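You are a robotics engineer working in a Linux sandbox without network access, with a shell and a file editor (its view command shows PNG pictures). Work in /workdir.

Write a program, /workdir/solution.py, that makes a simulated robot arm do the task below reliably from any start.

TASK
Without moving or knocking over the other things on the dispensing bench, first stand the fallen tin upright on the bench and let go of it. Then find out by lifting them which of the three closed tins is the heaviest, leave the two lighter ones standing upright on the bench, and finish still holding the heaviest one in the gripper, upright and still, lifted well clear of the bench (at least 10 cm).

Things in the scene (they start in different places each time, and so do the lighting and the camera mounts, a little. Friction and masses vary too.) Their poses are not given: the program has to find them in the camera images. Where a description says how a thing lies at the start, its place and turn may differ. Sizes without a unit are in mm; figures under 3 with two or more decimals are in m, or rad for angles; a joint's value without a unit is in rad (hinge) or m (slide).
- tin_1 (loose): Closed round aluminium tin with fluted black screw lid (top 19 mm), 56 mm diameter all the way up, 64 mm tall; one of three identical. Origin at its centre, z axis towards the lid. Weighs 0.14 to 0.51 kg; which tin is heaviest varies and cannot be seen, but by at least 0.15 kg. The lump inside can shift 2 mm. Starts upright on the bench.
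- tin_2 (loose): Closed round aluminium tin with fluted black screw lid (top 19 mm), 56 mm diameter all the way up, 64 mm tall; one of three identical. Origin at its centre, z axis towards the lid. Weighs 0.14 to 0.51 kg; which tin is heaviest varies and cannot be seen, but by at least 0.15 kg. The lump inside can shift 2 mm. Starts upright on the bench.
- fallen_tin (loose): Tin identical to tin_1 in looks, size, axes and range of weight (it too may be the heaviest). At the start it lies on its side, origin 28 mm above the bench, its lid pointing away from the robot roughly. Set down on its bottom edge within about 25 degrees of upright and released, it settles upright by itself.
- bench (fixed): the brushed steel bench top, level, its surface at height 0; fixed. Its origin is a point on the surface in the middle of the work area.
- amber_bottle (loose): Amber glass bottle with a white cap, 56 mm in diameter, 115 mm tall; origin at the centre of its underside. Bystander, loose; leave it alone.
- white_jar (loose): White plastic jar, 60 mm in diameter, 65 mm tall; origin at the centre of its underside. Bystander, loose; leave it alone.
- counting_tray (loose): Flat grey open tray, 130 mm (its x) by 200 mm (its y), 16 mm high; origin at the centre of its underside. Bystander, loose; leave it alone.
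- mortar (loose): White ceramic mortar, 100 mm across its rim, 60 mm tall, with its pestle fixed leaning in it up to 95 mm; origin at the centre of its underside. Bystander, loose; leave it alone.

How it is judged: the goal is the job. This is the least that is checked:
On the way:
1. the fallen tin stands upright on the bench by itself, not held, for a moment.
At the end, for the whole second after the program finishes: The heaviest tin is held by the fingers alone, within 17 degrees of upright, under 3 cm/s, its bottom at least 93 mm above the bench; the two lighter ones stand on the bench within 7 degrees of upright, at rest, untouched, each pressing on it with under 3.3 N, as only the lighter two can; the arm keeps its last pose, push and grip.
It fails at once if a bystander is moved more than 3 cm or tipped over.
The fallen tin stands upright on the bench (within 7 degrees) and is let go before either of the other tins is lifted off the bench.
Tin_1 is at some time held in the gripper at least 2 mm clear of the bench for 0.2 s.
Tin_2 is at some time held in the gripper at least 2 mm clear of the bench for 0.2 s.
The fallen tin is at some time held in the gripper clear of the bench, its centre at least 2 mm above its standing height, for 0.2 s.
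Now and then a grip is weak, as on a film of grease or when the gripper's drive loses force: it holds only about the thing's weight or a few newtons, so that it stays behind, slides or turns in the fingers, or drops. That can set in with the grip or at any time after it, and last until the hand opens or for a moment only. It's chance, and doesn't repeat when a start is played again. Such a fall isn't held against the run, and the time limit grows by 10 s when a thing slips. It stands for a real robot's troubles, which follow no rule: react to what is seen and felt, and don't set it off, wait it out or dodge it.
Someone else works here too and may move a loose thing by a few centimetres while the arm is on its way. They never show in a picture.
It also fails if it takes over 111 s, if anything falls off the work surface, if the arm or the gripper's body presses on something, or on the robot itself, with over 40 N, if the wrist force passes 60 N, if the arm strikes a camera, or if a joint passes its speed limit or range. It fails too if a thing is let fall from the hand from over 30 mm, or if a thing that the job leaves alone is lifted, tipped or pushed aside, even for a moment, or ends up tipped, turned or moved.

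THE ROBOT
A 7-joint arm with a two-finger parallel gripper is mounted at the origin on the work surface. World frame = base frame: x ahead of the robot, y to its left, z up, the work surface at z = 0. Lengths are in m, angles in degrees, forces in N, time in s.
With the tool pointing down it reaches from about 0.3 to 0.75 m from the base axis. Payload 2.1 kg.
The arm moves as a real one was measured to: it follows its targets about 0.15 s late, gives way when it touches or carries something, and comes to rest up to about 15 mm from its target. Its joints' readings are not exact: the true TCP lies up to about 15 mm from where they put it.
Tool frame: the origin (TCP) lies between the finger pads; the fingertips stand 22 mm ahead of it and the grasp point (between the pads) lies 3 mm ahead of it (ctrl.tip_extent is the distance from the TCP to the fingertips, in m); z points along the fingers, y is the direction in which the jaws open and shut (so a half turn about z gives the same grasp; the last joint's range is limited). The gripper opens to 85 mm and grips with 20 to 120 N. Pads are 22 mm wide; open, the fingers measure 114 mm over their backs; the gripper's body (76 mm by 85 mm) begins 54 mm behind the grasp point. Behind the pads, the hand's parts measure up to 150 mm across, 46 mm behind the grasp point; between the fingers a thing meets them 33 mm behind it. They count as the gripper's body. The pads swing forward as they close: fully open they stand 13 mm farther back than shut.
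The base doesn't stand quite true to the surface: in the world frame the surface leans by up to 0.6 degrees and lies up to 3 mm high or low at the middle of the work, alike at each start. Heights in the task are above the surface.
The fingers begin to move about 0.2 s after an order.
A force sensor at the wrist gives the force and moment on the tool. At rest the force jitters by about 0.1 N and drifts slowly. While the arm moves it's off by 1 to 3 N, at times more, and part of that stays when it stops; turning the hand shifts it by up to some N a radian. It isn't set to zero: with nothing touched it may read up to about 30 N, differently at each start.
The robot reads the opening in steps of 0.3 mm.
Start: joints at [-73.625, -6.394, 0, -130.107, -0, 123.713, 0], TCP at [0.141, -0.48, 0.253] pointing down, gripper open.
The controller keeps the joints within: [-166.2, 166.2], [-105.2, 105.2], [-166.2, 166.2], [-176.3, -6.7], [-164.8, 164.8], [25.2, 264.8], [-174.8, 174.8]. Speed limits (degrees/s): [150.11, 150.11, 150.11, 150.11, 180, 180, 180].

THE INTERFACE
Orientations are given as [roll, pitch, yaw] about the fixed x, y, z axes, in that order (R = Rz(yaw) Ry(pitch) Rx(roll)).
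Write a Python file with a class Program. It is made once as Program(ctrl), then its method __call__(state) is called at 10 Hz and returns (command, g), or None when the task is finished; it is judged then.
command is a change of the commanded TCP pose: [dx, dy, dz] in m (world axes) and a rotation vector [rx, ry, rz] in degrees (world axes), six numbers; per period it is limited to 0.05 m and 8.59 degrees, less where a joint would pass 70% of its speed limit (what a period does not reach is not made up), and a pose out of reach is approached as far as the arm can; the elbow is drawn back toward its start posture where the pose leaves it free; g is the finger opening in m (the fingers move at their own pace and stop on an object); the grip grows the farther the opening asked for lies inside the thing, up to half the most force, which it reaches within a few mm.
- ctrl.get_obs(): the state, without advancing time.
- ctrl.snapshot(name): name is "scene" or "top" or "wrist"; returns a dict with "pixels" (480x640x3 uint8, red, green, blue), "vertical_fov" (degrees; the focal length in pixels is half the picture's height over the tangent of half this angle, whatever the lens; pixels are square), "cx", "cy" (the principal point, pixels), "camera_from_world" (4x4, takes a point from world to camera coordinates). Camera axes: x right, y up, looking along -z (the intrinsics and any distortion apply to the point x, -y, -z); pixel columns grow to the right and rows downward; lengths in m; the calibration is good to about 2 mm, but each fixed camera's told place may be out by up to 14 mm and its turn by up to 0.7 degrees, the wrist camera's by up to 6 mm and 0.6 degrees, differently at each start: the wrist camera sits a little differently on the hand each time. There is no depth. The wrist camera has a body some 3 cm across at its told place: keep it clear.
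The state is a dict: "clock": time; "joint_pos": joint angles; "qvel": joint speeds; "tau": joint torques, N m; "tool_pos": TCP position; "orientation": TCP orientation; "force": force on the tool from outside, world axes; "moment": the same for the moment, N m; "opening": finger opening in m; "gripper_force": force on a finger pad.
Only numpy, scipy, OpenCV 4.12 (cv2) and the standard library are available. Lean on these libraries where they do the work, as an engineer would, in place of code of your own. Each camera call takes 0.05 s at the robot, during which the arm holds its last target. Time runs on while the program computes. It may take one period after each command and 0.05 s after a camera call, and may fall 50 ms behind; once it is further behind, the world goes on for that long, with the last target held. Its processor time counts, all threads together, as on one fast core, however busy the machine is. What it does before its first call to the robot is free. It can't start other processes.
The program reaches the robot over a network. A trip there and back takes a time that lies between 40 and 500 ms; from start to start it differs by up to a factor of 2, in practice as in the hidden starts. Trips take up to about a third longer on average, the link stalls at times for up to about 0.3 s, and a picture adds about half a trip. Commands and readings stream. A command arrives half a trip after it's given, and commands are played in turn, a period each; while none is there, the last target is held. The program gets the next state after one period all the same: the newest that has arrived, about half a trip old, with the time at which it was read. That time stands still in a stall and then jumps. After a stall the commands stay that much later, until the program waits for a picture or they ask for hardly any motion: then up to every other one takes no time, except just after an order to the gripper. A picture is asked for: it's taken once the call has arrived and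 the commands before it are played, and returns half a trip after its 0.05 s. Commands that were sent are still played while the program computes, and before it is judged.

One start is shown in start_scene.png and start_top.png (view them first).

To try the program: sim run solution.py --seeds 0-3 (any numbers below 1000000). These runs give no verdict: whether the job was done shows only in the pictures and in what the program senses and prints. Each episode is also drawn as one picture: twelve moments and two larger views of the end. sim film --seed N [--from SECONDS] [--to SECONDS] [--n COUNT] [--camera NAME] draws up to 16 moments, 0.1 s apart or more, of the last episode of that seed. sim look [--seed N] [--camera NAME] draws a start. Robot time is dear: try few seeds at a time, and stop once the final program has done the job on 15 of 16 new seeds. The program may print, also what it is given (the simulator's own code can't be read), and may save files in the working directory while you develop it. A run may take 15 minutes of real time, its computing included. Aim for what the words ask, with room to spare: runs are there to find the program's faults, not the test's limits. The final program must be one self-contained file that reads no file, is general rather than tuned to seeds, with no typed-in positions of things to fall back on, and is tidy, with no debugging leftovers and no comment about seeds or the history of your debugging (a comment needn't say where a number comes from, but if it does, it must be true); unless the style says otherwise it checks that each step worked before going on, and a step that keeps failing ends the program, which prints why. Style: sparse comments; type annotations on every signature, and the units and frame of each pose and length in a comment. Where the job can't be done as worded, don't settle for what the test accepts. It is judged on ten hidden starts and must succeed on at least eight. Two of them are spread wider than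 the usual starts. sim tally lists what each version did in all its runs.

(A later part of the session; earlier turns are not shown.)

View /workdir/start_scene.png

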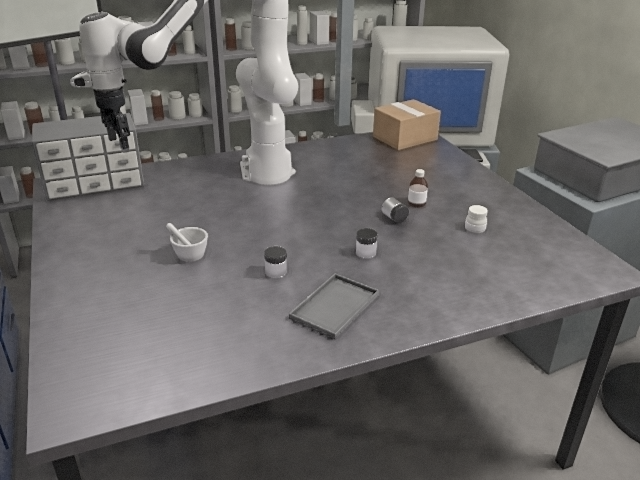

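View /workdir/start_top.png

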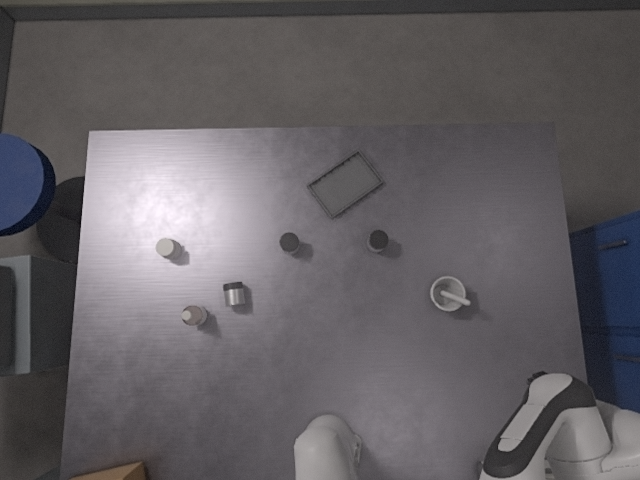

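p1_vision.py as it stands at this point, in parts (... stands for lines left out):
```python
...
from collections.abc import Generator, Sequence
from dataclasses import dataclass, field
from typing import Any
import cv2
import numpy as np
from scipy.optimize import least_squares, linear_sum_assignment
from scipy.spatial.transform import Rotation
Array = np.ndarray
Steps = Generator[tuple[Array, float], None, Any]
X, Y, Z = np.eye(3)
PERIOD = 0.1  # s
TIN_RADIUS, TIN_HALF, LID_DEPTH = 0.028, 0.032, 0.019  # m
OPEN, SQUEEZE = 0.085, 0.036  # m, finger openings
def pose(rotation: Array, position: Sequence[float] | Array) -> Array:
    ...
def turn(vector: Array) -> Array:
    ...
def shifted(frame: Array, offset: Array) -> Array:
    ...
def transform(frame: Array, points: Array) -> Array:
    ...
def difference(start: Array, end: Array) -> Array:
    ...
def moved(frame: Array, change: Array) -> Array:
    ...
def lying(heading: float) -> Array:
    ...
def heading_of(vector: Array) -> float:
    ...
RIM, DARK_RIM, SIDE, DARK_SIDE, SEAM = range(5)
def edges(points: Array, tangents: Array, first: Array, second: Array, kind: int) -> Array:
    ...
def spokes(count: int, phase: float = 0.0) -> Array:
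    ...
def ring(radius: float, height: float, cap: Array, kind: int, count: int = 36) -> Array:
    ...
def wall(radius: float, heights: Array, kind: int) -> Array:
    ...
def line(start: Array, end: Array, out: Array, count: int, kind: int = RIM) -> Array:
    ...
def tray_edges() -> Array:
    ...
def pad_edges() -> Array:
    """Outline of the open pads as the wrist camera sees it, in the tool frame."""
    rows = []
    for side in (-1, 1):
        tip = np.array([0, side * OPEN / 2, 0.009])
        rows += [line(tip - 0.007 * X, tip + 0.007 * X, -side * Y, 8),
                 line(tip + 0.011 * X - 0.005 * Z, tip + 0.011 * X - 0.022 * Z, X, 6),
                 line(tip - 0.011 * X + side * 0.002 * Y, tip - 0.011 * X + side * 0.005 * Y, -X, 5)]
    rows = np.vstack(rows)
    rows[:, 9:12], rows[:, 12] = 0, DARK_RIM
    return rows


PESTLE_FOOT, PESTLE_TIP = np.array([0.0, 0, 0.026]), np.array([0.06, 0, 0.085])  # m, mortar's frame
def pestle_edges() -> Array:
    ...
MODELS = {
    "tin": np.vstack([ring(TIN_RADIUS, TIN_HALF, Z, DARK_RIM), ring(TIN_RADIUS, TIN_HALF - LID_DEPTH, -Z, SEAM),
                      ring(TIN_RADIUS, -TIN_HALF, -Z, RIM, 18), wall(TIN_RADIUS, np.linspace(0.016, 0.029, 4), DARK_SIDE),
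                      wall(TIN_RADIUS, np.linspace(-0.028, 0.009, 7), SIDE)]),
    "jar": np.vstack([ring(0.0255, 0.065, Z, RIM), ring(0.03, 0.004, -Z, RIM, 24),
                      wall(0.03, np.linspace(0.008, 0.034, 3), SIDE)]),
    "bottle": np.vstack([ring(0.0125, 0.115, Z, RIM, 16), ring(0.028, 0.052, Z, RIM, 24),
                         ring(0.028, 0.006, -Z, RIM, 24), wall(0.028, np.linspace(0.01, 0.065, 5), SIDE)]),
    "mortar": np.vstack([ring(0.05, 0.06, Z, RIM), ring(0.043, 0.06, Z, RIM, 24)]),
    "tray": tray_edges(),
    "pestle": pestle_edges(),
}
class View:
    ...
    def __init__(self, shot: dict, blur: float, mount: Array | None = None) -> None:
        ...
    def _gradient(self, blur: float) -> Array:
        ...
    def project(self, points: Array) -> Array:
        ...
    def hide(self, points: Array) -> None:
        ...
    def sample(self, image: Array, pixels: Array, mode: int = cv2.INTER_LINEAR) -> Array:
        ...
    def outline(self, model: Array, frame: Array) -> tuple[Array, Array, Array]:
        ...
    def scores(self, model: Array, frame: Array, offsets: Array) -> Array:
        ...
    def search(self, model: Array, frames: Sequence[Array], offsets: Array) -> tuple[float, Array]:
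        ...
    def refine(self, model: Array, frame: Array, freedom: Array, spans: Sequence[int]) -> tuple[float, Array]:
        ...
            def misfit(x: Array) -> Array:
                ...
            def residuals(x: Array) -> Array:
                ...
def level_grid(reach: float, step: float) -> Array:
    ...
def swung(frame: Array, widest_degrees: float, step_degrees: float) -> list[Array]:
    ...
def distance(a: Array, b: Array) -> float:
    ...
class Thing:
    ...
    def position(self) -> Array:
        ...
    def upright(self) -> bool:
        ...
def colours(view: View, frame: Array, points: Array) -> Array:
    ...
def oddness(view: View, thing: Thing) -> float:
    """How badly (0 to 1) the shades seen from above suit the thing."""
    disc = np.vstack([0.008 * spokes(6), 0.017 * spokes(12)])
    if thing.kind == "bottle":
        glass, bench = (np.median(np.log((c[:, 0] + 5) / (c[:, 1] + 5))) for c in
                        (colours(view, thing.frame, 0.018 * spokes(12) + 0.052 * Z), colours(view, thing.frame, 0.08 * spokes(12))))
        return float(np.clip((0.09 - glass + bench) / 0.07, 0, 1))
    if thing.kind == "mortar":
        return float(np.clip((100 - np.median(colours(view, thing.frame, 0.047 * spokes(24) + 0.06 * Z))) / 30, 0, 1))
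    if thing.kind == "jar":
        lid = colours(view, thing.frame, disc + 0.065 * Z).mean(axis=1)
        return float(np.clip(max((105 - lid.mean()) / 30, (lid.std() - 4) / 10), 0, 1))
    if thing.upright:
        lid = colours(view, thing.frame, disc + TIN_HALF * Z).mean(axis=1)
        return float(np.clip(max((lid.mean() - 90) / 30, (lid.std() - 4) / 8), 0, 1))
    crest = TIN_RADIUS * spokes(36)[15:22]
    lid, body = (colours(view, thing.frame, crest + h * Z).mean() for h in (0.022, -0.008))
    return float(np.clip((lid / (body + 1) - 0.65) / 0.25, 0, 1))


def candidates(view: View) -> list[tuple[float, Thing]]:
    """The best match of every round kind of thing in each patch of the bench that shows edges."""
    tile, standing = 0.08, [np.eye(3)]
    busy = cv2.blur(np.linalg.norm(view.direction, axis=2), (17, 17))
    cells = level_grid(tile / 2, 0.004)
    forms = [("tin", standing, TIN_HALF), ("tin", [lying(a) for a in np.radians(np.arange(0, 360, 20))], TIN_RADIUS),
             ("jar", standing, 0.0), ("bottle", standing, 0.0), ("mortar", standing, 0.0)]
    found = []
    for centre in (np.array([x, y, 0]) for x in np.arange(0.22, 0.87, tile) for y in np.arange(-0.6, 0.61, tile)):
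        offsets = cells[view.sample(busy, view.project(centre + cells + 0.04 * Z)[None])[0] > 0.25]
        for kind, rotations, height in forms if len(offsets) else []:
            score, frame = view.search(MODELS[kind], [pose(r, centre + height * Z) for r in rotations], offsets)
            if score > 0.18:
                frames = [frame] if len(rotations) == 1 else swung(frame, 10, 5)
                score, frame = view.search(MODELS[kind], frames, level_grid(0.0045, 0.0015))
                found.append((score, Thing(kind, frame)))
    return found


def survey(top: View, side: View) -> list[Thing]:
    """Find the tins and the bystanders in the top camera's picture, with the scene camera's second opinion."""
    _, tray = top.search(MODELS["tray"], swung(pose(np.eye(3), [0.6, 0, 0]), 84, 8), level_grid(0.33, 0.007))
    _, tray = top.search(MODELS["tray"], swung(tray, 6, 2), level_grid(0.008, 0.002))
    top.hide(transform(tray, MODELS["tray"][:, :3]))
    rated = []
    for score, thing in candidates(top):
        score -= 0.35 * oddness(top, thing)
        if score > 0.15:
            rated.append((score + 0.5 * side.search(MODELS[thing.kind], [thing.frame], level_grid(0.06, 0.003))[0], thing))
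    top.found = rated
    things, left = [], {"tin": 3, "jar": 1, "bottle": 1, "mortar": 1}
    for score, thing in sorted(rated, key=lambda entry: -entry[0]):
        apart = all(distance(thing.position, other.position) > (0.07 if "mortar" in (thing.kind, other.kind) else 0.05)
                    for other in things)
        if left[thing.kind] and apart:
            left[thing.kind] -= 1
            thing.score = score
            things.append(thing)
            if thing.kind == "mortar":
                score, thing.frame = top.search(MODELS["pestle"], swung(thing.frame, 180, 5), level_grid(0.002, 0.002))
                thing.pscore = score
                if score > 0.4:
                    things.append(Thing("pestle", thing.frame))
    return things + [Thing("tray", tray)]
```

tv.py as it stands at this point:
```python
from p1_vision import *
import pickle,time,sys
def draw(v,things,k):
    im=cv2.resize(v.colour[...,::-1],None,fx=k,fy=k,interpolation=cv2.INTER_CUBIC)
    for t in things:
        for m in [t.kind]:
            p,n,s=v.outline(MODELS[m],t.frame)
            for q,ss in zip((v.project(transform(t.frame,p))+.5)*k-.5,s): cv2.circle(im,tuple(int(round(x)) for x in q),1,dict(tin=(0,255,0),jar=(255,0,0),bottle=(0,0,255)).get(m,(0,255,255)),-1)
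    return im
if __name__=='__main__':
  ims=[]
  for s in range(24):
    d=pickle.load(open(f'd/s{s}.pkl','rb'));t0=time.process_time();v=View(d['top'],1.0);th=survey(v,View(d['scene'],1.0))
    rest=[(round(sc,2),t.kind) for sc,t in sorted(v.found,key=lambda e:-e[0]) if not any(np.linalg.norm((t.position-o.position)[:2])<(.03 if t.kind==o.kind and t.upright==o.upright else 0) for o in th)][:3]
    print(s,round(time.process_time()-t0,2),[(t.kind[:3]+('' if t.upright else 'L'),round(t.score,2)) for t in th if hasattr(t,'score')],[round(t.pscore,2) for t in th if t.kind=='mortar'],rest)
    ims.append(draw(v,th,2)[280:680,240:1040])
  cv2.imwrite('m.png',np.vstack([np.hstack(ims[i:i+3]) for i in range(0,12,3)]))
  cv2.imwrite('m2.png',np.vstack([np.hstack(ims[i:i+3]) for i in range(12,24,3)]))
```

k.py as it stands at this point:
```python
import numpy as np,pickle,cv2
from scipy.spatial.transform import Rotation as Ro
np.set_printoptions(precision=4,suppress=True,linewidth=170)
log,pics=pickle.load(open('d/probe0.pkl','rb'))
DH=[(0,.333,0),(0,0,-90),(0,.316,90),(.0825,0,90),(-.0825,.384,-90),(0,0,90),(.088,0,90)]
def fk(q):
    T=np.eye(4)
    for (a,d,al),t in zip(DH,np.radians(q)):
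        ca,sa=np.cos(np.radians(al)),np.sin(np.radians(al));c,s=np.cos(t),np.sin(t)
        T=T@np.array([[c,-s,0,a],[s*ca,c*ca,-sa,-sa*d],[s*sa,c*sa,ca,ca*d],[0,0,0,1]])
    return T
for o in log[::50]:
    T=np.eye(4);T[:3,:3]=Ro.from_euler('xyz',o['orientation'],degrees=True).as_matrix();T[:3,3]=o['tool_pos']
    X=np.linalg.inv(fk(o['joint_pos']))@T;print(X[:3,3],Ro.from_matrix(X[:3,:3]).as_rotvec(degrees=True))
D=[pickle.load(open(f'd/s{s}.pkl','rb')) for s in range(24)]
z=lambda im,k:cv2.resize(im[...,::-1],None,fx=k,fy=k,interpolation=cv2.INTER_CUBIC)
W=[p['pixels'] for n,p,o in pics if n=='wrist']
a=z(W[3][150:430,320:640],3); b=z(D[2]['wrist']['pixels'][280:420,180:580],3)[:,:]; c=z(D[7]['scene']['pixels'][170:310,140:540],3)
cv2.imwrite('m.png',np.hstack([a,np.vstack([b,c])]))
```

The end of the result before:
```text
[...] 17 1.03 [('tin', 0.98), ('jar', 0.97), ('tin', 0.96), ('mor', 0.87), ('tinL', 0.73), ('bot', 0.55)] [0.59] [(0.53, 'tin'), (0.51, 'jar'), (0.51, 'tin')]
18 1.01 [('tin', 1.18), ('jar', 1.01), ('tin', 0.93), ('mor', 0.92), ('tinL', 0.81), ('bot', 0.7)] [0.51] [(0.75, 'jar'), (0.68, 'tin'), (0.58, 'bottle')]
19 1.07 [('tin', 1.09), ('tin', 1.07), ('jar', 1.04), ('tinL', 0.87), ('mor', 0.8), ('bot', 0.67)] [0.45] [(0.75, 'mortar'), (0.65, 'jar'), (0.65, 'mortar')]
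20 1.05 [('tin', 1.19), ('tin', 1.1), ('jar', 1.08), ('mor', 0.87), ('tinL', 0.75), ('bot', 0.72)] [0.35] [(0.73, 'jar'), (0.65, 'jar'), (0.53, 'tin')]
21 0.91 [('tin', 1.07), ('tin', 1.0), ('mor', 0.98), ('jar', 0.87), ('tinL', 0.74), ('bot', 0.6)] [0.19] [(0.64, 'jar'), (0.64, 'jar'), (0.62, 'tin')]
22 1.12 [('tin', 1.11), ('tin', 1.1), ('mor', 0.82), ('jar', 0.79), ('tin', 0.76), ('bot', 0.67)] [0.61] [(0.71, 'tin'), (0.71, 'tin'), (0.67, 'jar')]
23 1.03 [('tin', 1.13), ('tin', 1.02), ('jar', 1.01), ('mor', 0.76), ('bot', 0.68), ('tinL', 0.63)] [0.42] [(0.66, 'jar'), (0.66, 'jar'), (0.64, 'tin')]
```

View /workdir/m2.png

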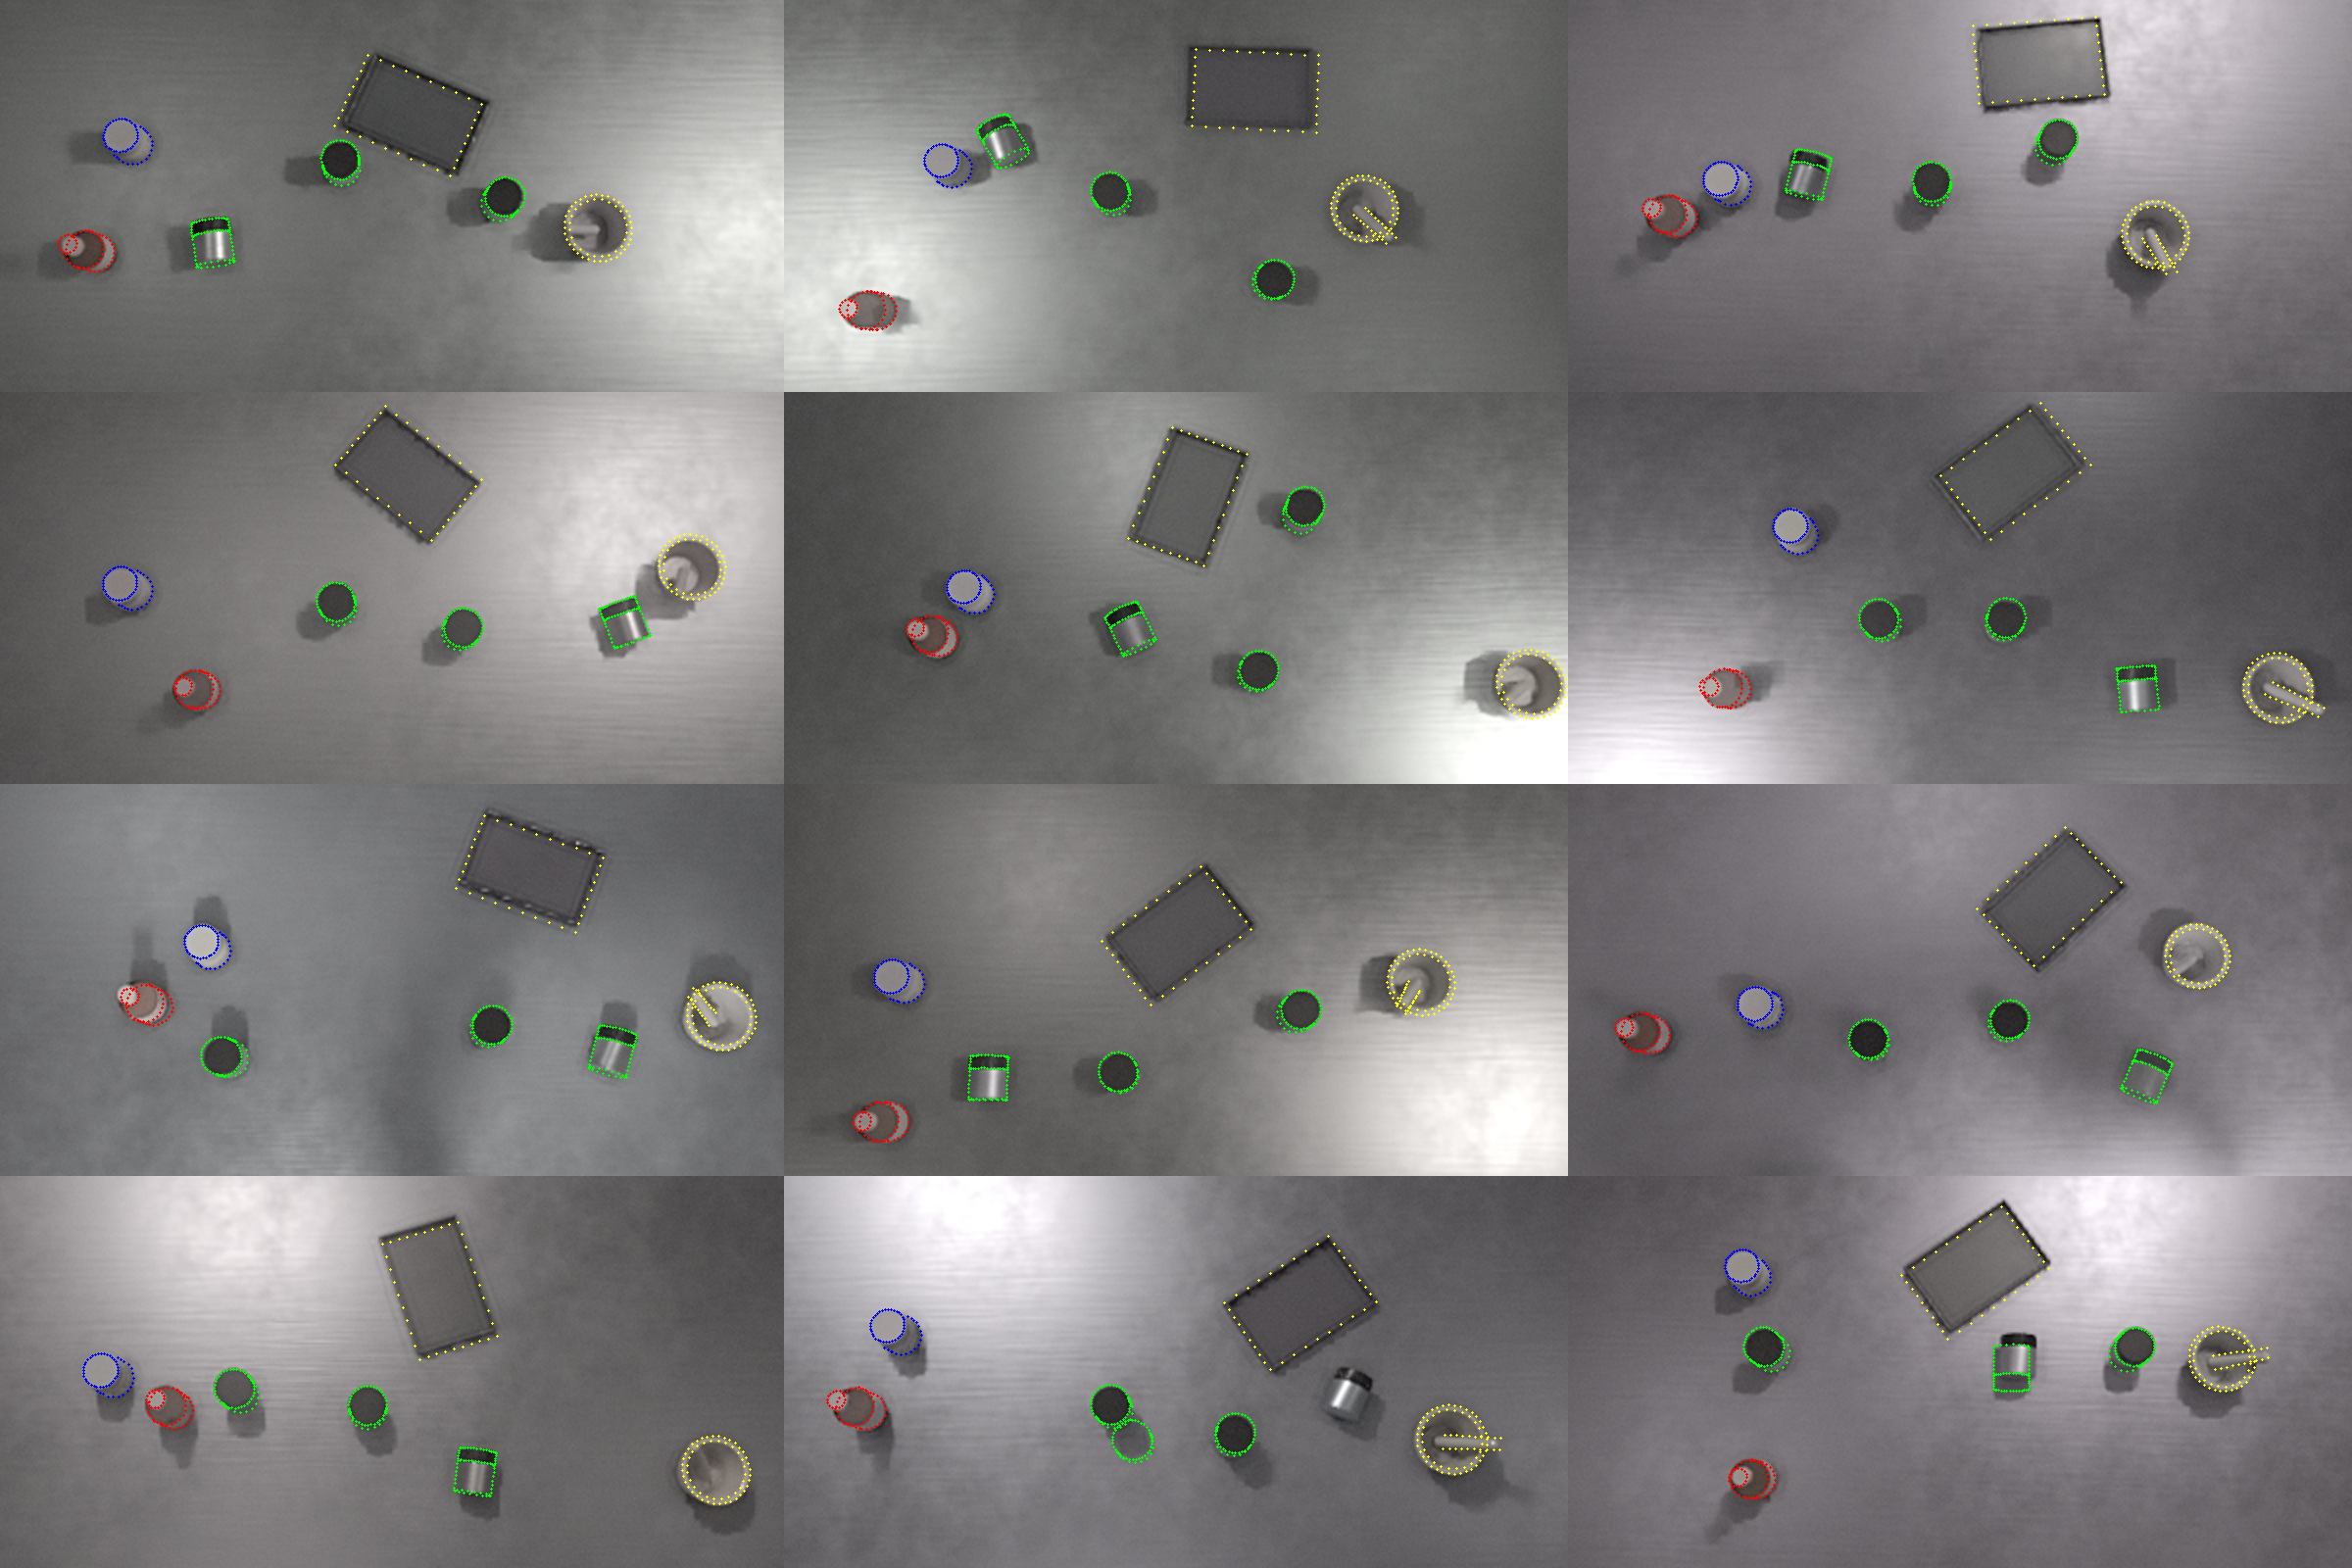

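```bash
cd /workdir; python3 - <<'E'
s=open('p1_vision.py').read()
i=s.index('    if thing.upright:\n        lid');j=s.index('def candidates')
s=s[:i]+'''    bench = np.median(colours(view, shifted(np.eye(4), thing.position * [1, 1, 0]), 0.065 * spokes(16)))
    if thing.upright:
        lid = colours(view, thing.frame, disc + TIN_HALF * Z).mean(axis=1)
        fault = (lid.std() - 4) / 8
    else:
        crest = TIN_RADIUS * spokes(36)[15:22]
        lid, body = (colours(view, thing.frame, crest + h * Z) for h in (0.022, -0.008))
        fault = (lid.mean() / (body.mean() + 1) - 0.65) / 0.25
    return float(np.clip(max(fault, (lid.mean() - 90) / 30, (lid.mean() / (bench + 1) - 0.55) / 0.4), 0, 1))


'''+s[j:]
s=s.replace('''    forms = [("tin", standing, TIN_HALF), ("tin", [lying(a) for a in np.radians(np.arange(0, 360, 20))], TIN_RADIUS),
             ("jar", standing, 0.0), ("bottle", standing, 0.0), ("mortar", standing, 0.0)]
''','''    forms = [("tin", standing, TIN_HALF), ("jar", standing, 0.0), ("bottle", standing, 0.0), ("mortar", standing, 0.0)]
    forms += [("tin", [lying(a) for a in sector], TIN_RADIUS) for sector in np.radians(np.arange(-40, 320, 20)).reshape(3, 6)]
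''').replace("if score > 0.18:","if score > 0.22:")
i=s.index('    rated = []');j=s.index('    top.found')
s=s[:i]+'''    rated = [(score - 0.35 * oddness(top, thing), thing) for score, thing in candidates(top)]
    rated = sorted((entry for entry in rated if entry[0] > 0.15), key=lambda entry: -entry[0])
    offsets = level_grid(0.075, 0.003)
    between = offsets[np.argmax(sum(side.scores(MODELS[t.kind], t.frame, offsets) for _, t in rated[:8]))]
    rated = [(score + 0.7 * side.search(MODELS[t.kind], [t.frame], between + level_grid(0.012, 0.003))[0], t) for score, t in rated]
'''+s[j:]
open('p1_vision.py','w').write(s)
E
python3 tv.py
cat > tp.py <<'E'
from p1_vision import *
import pickle
np.set_printoptions(precision=1,suppress=True)
P=pad_edges();out=[];ims=[]
for s in range(24):
    d=pickle.load(open(f'd/s{s}.pkl','rb'));o=d['st'];T=pose(Rotation.from_euler('xyz',o['orientation'],degrees=True).as_matrix(),o['tool_pos'])
    v=View(d['wrist'],2.0)
    g=np.vstack([level_grid(.008,.001)+h*Z for h in (-.004,-.002,0,.002,.004)])
    sc,F=v.search(P,[T],g)
    sh,F=v.refine(P,F,np.r_[[.004]*3,[1e-5]*3],(5,3))
    e=T[:3,:3].T@(F-T)[:3,3]*1000;out.append(e);print(s,round(sc,2),round(sh,2),e)
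    im=cv2.resize(v.colour[...,::-1],None,fx=2,fy=2)
    for q in v.project(transform(F,P[:,:3]))*2+.5: cv2.circle(im,tuple(q.round().astype(int)),1,(0,255,0),-1)
    ims.append(im[540:820,400:1120])
print(np.mean(out,0),np.std(out,0))
cv2.imwrite('m3.png',np.vstack([np.hstack(ims[i:i+2]) for i in range(0,8,2)]))
E
python3 tp.py
```

View /workdir/m3.png

```text
0 0.96 [('tin', 1.18), ('tin', 1.13), ('jar', 0.99), ('tinL', 0.92), ('mor', 0.91), ('bot', 0.65)] [0.55] [(0.69, 'jar'), (0.64, 'jar'), (0.64, 'jar')]
1 0.91 [('tin', 1.29), ('tin', 1.18), ('jar', 1.1), ('tinL', 0.98), ('mor', 0.97), ('bot', 0.78)] [0.55] [(0.8, 'jar'), (0.8, 'jar'), (0.76, 'jar')]
2 1.21 [('tin', 1.09), ('tin', 1.07), ('jar', 0.96), ('mor', 0.94), ('tinL', 0.91), ('bot', 0.86)] [0.47] [(0.63, 'jar'), (0.63, 'jar'), (0.62, 'jar')]
3 0.95 [('tin', 1.17), ('jar', 1.08), ('tin', 1.07), ('mor', 1.06), ('tinL', 0.91), ('bot', 0.67)] [0.52] [(0.68, 'jar'), (0.61, 'jar'), (0.56, 'tin')]
4 1.02 [('tin', 1.27), ('tin', 1.19), ('jar', 1.16), ('mor', 0.96), ('tinL', 0.84), ('bot', 0.71)] [0.66] [(0.8, 'jar'), (0.7, 'jar'), (0.57, 'bottle')]
5 1.12 [('jar', 1.15), ('tin', 1.1), ('tin', 1.09), ('mor', 1.09), ('tinL', 0.77), ('bot', 0.76)] [0.48] [(0.69, 'jar'), (0.62, 'jar'), (0.6, 'jar')]
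6 0.8 [('tin', 1.34), ('tin', 1.11), ('jar', 1.09), ('mor', 1.03), ('tinL', 0.97), ('bot', 0.77)] [0.23] [(0.86, 'jar'), (0.62, 'bottle'), (0.58, 'tin')]
7 0.99 [('tin', 1.21), ('tin', 1.19), ('jar', 1.16), ('mor', 0.96), ('tinL', 0.91), ('bot', 0.76)] [0.59] [(0.67, 'jar'), (0.65, 'jar'), (0.55, 'bottle')]
8 0.88 [('tin', 1.32), ('tin', 1.19), ('jar', 1.17), ('tinL', 0.95), ('mor', 0.91), ('bot', 0.79)] [0.4] [(0.88, 'jar'), (0.88, 'jar'), (0.76, 'jar')]
9 0.82 [('tin', 1.18), ('tin', 1.18), ('tinL', 0.97), ('mor', 0.91), ('jar', 0.85), ('bot', 0.84)] [0.56] [(0.74, 'jar'), (0.7, 'jar'), (0.69, 'jar')]
10 0.93 [('tin', 1.24), ('tin', 1.14), ('jar', 1.06), ('mor', 0.95), ('tinL', 0.94), ('bot', 0.8)] [0.5] [(0.74, 'jar'), (0.68, 'jar'), (0.55, 'bottle')]
11 1.01 [('tin', 1.27), ('tin', 1.23), ('jar', 1.19), ('tinL', 1.05), ('mor', 0.91), ('bot', 0.81)] [0.62] [(0.81, 'jar'), (0.81, 'jar'), (0.75, 'jar')]
12 0.89 [('tin', 1.24), ('tin', 1.17), ('mor', 0.96), ('jar', 0.95), ('tinL', 0.95), ('bot', 0.77)] [0.29] [(0.73, 'jar'), (0.72, 'jar'), (0.66, 'bottle')]
13 0.87 [('tin', 1.27), ('tin', 1.19), ('mor', 0.92), ('tinL', 0.88), ('jar', 0.84), ('bot', 0.75)] [0.56] [(0.79, 'jar'), (0.71, 'jar'), (0.65, 'jar')]
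14 0.89 [('tin', 1.23), ('tin', 1.22), ('jar', 1.09), ('mor', 0.86), ('tinL', 0.8), ('bot', 0.74)] [0.49] [(0.78, 'jar'), (0.7, 'jar'), (0.56, 'mortar')]
15 0.88 [('tin', 1.22), ('tin', 1.22), ('jar', 1.06), ('mor', 0.97), ('tinL', 0.87), ('bot', 0.7)] [0.36] [(0.73, 'jar'), (0.64, 'jar'), (0.64, 'jar')]
16 1.05 [('tin', 1.23), ('tin', 1.16), ('jar', 1.09), ('mor', 0.91), ('tinL', 0.84), ('bot', 0.7)] [0.35] [(0.77, 'jar'), (0.72, 'jar'), (0.63, 'bottle')]
17 0.94 [('tin', 1.09), ('jar', 1.08), ('tin', 1.07), ('mor', 0.97), ('tinL', 0.8), ('bot', 0.64)] [0.59] [(0.6, 'jar'), (0.59, 'jar'), (0.56, 'jar')]
18 1.04 [('tin', 1.34), ('jar', 1.13), ('tin', 1.03), ('mor', 1.02), ('tinL', 0.96), ('bot', 0.77)] [0.51] [(0.89, 'jar'), (0.68, 'bottle'), (0.66, 'tin')]
19 1.01 [('tin', 1.23), ('tin', 1.2), ('jar', 1.17), ('tinL', 0.99), ('mor', 0.91), ('bot', 0.74)] [0.45] [(0.77, 'jar'), (0.74, 'jar'), (0.59, 'mortar')]
20 0.85 [('tin', 1.33), ('tin', 1.22), ('jar', 1.22), ('mor', 0.98), ('tinL', 0.86), ('bot', 0.8)] [0.35] [(0.84, 'jar'), (0.75, 'jar'), (0.62, 'bottle')]
21 0.66 [('tin', 1.2), ('tin', 1.12), ('mor', 1.1), ('jar', 1.02), ('tinL', 0.85), ('bot', 0.69)] [0.19] [(0.75, 'jar'), (0.75, 'jar'), (0.62, 'jar')]
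22 0.87 [('tin', 1.25), ('tin', 1.24), ('mor', 0.92), ('jar', 0.92), ('tinL', 0.82), ('bot', 0.75)] [0.61] [(0.78, 'jar'), (0.78, 'jar'), (0.72, 'jar')]
23 0.84 [('tin', 1.27), ('jar', 1.15), ('tin', 1.15), ('tinL', 0.89), ('mor', 0.86), ('bot', 0.78)] [0.42] [(0.8, 'jar'), (0.8, 'jar'), (0.69, 'jar')]
0 0.8 0.79 [ 4.3 -1.9 -4.2]
1 0.74 0.74 [ 3.2  4.2 -3.6]
2 0.74 0.79 [ 5.3 -0.9 -2.4]
3 0.7 0.76 [ 0.6 -0.2 -5.2]
4 0.71 0.68 [-0.5 -0.1  2.1]
5 0.79 0.68 [-3.4 -1.6 -0.3]
6 0.7 0.71 [ 1.3 -1.8 -6.7]
7 0.78 0.82 [ 0.8  1.6 -4.5]
8 0.82 0.74 [ 2.2  2.2 -4.7]
9 0.8 0.82 [ 1.1 -2.4 -4.4]
10 0.79 0.79 [4.6 3.8 0.1]
11 0.76 0.71 [ 5.2 -1.6 -1.5]
12 0.83 0.82 [-0.8  0.4 -6.4]
13 0.75 0.82 [ 1.3 -3.1 -5.5]
14 0.69 0.63 [ 2.5 -0.1 -6. ]
15 0.71 0.82 [ 0.2  5.3 -6.2]
16 0.77 0.84 [ 4.4  1.1 -5.9]
17 0.75 0.68 [-2.7  0.9 -6.9]
18 0.67 0.71 [ 5.  -0.9 -6.7]
19 0.85 0.87 [ 1.8  3.1 -3.2]
20 0.81 0.82 [ 0.9 -0.2 -5. ]
21 0.75 0.76 [-0.9 -0.2 -4.5]
22 0.79 0.82 [ 3.2 -0.8 -1. ]
23 0.65 0.82 [ 2.4 -0.7 -7.9]
[ 1.7  0.2 -4.2] [2.4 2.1 2.5]
```

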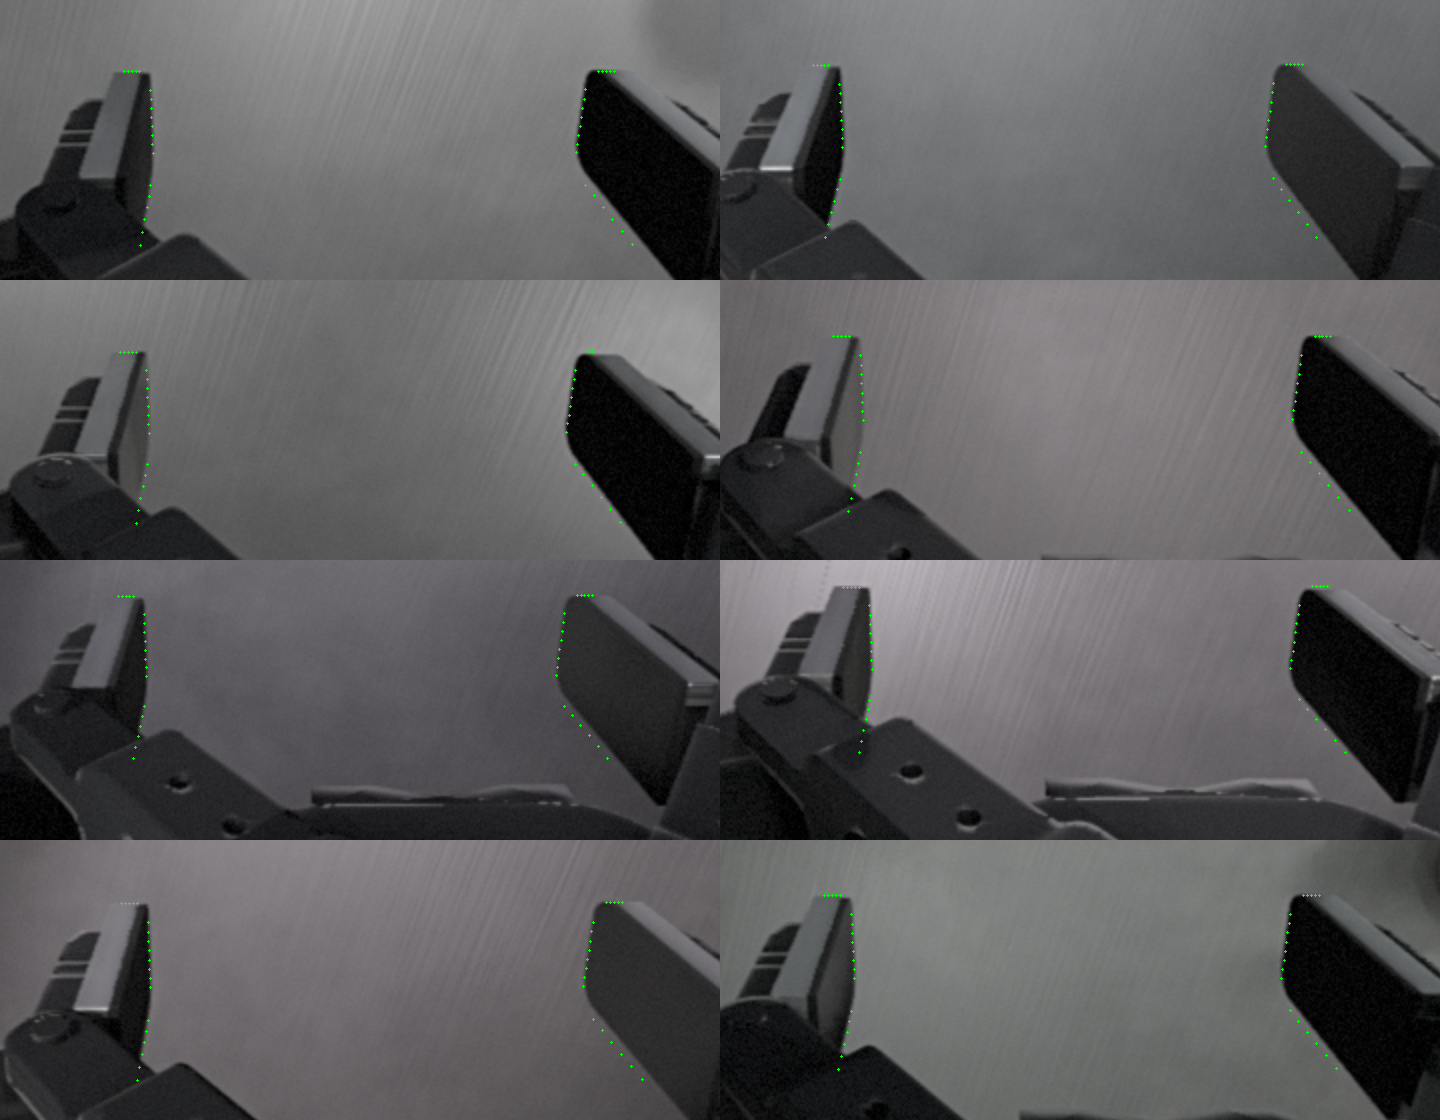

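```bash
cd /workdir; python3 - <<'E'
s=open('p1_vision.py').read()
s=s.replace("tip = np.array([0, side * OPEN / 2, 0.009])","tip = np.array([0, side * 0.0435, 0.008])")
s=s.replace("line(tip + 0.011 * X - 0.005 * Z, tip + 0.011 * X - 0.022 * Z, X, 6)","line(tip + 0.0103 * X - 0.005 * Z, tip + 0.0103 * X - (0.017 - 0.004 * side) * Z, X, 6)")
s=s.replace("line(tip - 0.011 * X + side * 0.002 * Y, tip - 0.011 * X + side * 0.005 * Y, -X, 5)","line(tip - 0.0103 * X + side * 0.002 * Y, tip - 0.0103 * X + side * 0.005 * Y, -X, 5)")
open('p1_vision.py','w').write(s)
E
python3 tp.py | tail -8
cat > tw.py <<'E'
from p1_vision import *
from tv import draw
import pickle,time
np.set_printoptions(precision=1,suppress=True)
log,pics=pickle.load(open('d/probe0.pkl','rb'))
th=survey(View(pics[0][1],1.),View(pics[1][1],1.))
for t in th: print(t.kind,t.position*1000)
W=[(p,o) for n,p,o in pics if n=='wrist'];P=pad_edges();ims=[];mount=None
for k,(p,o) in enumerate(W):
    T=pose(Rotation.from_euler('xyz',o['orientation'],degrees=True).as_matrix(),o['tool_pos'])
    v=View(p,2.0)
    if o['opening']>.08:
        g=np.vstack([level_grid(.008,.001)+h*Z for h in (-.004,-.002,0,.002,.004)])
        sc,F=v.search(P,[T],g);sh,F=v.refine(P,F,np.r_[[.004]*3,[1e-5]*3],(5,3))
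        m=-v.camera[:3,:3].T@(F-T)[:3,3];print('mount',m*1000,sh)
        if mount is None: mount=m
    t0=time.process_time();v=View(p,2.5,mount);out=[]
    for i,t in enumerate(th):
        u=v.project(t.position)
        if t.kind in('tray','pestle') or not(20<u[0]<620 and 20<u[1]<400): continue
        sc,F=v.search(MODELS[t.kind],[t.frame] if t.upright else swung(t.frame,12,6),level_grid(.05,.003))
        sh,F=v.refine(MODELS[t.kind],F,np.r_[.005,.005,.008,.005,.005,1e-4 if t.upright else .1],(6,4,3))
        print('  ',k,i,t.kind,round(sc,2),round(sh,2),F[:3,3]*1000,np.degrees(heading_of(F[:3,2])).round(1) if not t.upright else '',round(time.process_time()-t0,3));out.append(Thing(t.kind,F))
    ims.append(draw(v,out,1))
cv2.imwrite('m.png',np.vstack([np.hstack(ims[i:i+3]) for i in range(0,9,3)]))
E
python3 tw.py
```

View /workdir/m.png

```text
17 0.86 1.0 [-1.5  0.4 -2.8]
18 0.72 0.89 [ 5.9 -1.5 -2.6]
19 0.89 1.0 [3.5 2.6 1.1]
20 0.88 1.0 [ 1.5 -0.9 -0.8]
21 0.82 0.95 [-0.1 -0.8 -0.4]
22 0.83 1.0 [ 4.  -1.5  3.2]
23 0.8 1.0 [ 3.3 -1.2 -4. ]
[ 2.6 -0.3 -0.1] [2.4 2.1 2.6]
tin [508.  28.  32.]
tin [ 433.5 -302.5   32. ]
jar [644.  341.5   0. ]
tin [432. 320.  28.]
mortar [ 504.5 -439.5    0. ]
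pestle [ 504.5 -439.5    0. ]
bottle [509.5 467.    0. ]
tray [ 689. -103.    0.]
mount [3.5 3.9 1.8] 0.9473684210526315
mount [3.2 3.4 3.3] 0.7368421052631579
   1 0 tin 0.68 0.92 [509.6   1.8  29.4]  0.021
   1 1 tin 0.51 0.82 [ 441.1 -338.1   35.4]  0.033
   1 4 mortar 0.24 0.6 [ 555.3 -491.3   -2.7]  0.044
mount [3.3 4.2 2.8] 0.9210526315789473
   2 0 tin 0.63 0.77 [517.6  -1.8  35.2]  0.022
   2 1 tin 0.32 0.9 [ 449.8 -346.3   34.5]  0.034
   2 2 jar 0.28 0.56 [656.3 313.5   2.1]  0.045
mount [3.3 4.2 2.8] 0.9473684210526315
   3 0 tin 0.65 0.86 [524.6  -2.7  39.6]  0.022
   3 2 jar 0.65 0.92 [663.4 312.8   6.5]  0.033
   3 3 tin 0.47 0.81 [447.7 291.   34.2] 23.7 0.049
   3 6 bottle 0.55 0.98 [535.1 455.   -2.6]  0.06
mount [3.3 4.1 2.8] 0.9736842105263158
   4 0 tin 0.68 0.95 [522.9   2.7  41.5]  0.023
   4 3 tin 0.47 0.88 [445.9 295.2  33.3] 23.0 0.043
   5 0 tin 0.68 0.92 [523.3   2.2  40.8]  0.023
   5 3 tin 0.47 0.8 [444.1 293.3  37.2] 23.1 0.043
   6 0 tin 0.67 0.91 [522.9   2.8  41.5]  0.022
   6 3 tin 0.47 0.88 [446.3 295.5  32.6] 23.0 0.04
mount [3.4 3.9 2.5] 1.0
   7 2 jar 0.27 0.51 [624.8 311.6  -8.5]  0.021
   7 3 tin 0.5 0.85 [447.7 297.3  31.7] 22.4 0.038
mount [3.3 4.  2.6] 0.868421052631579
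   8 0 tin 0.54 0.76 [517.7   2.3  37. ]  0.021
```

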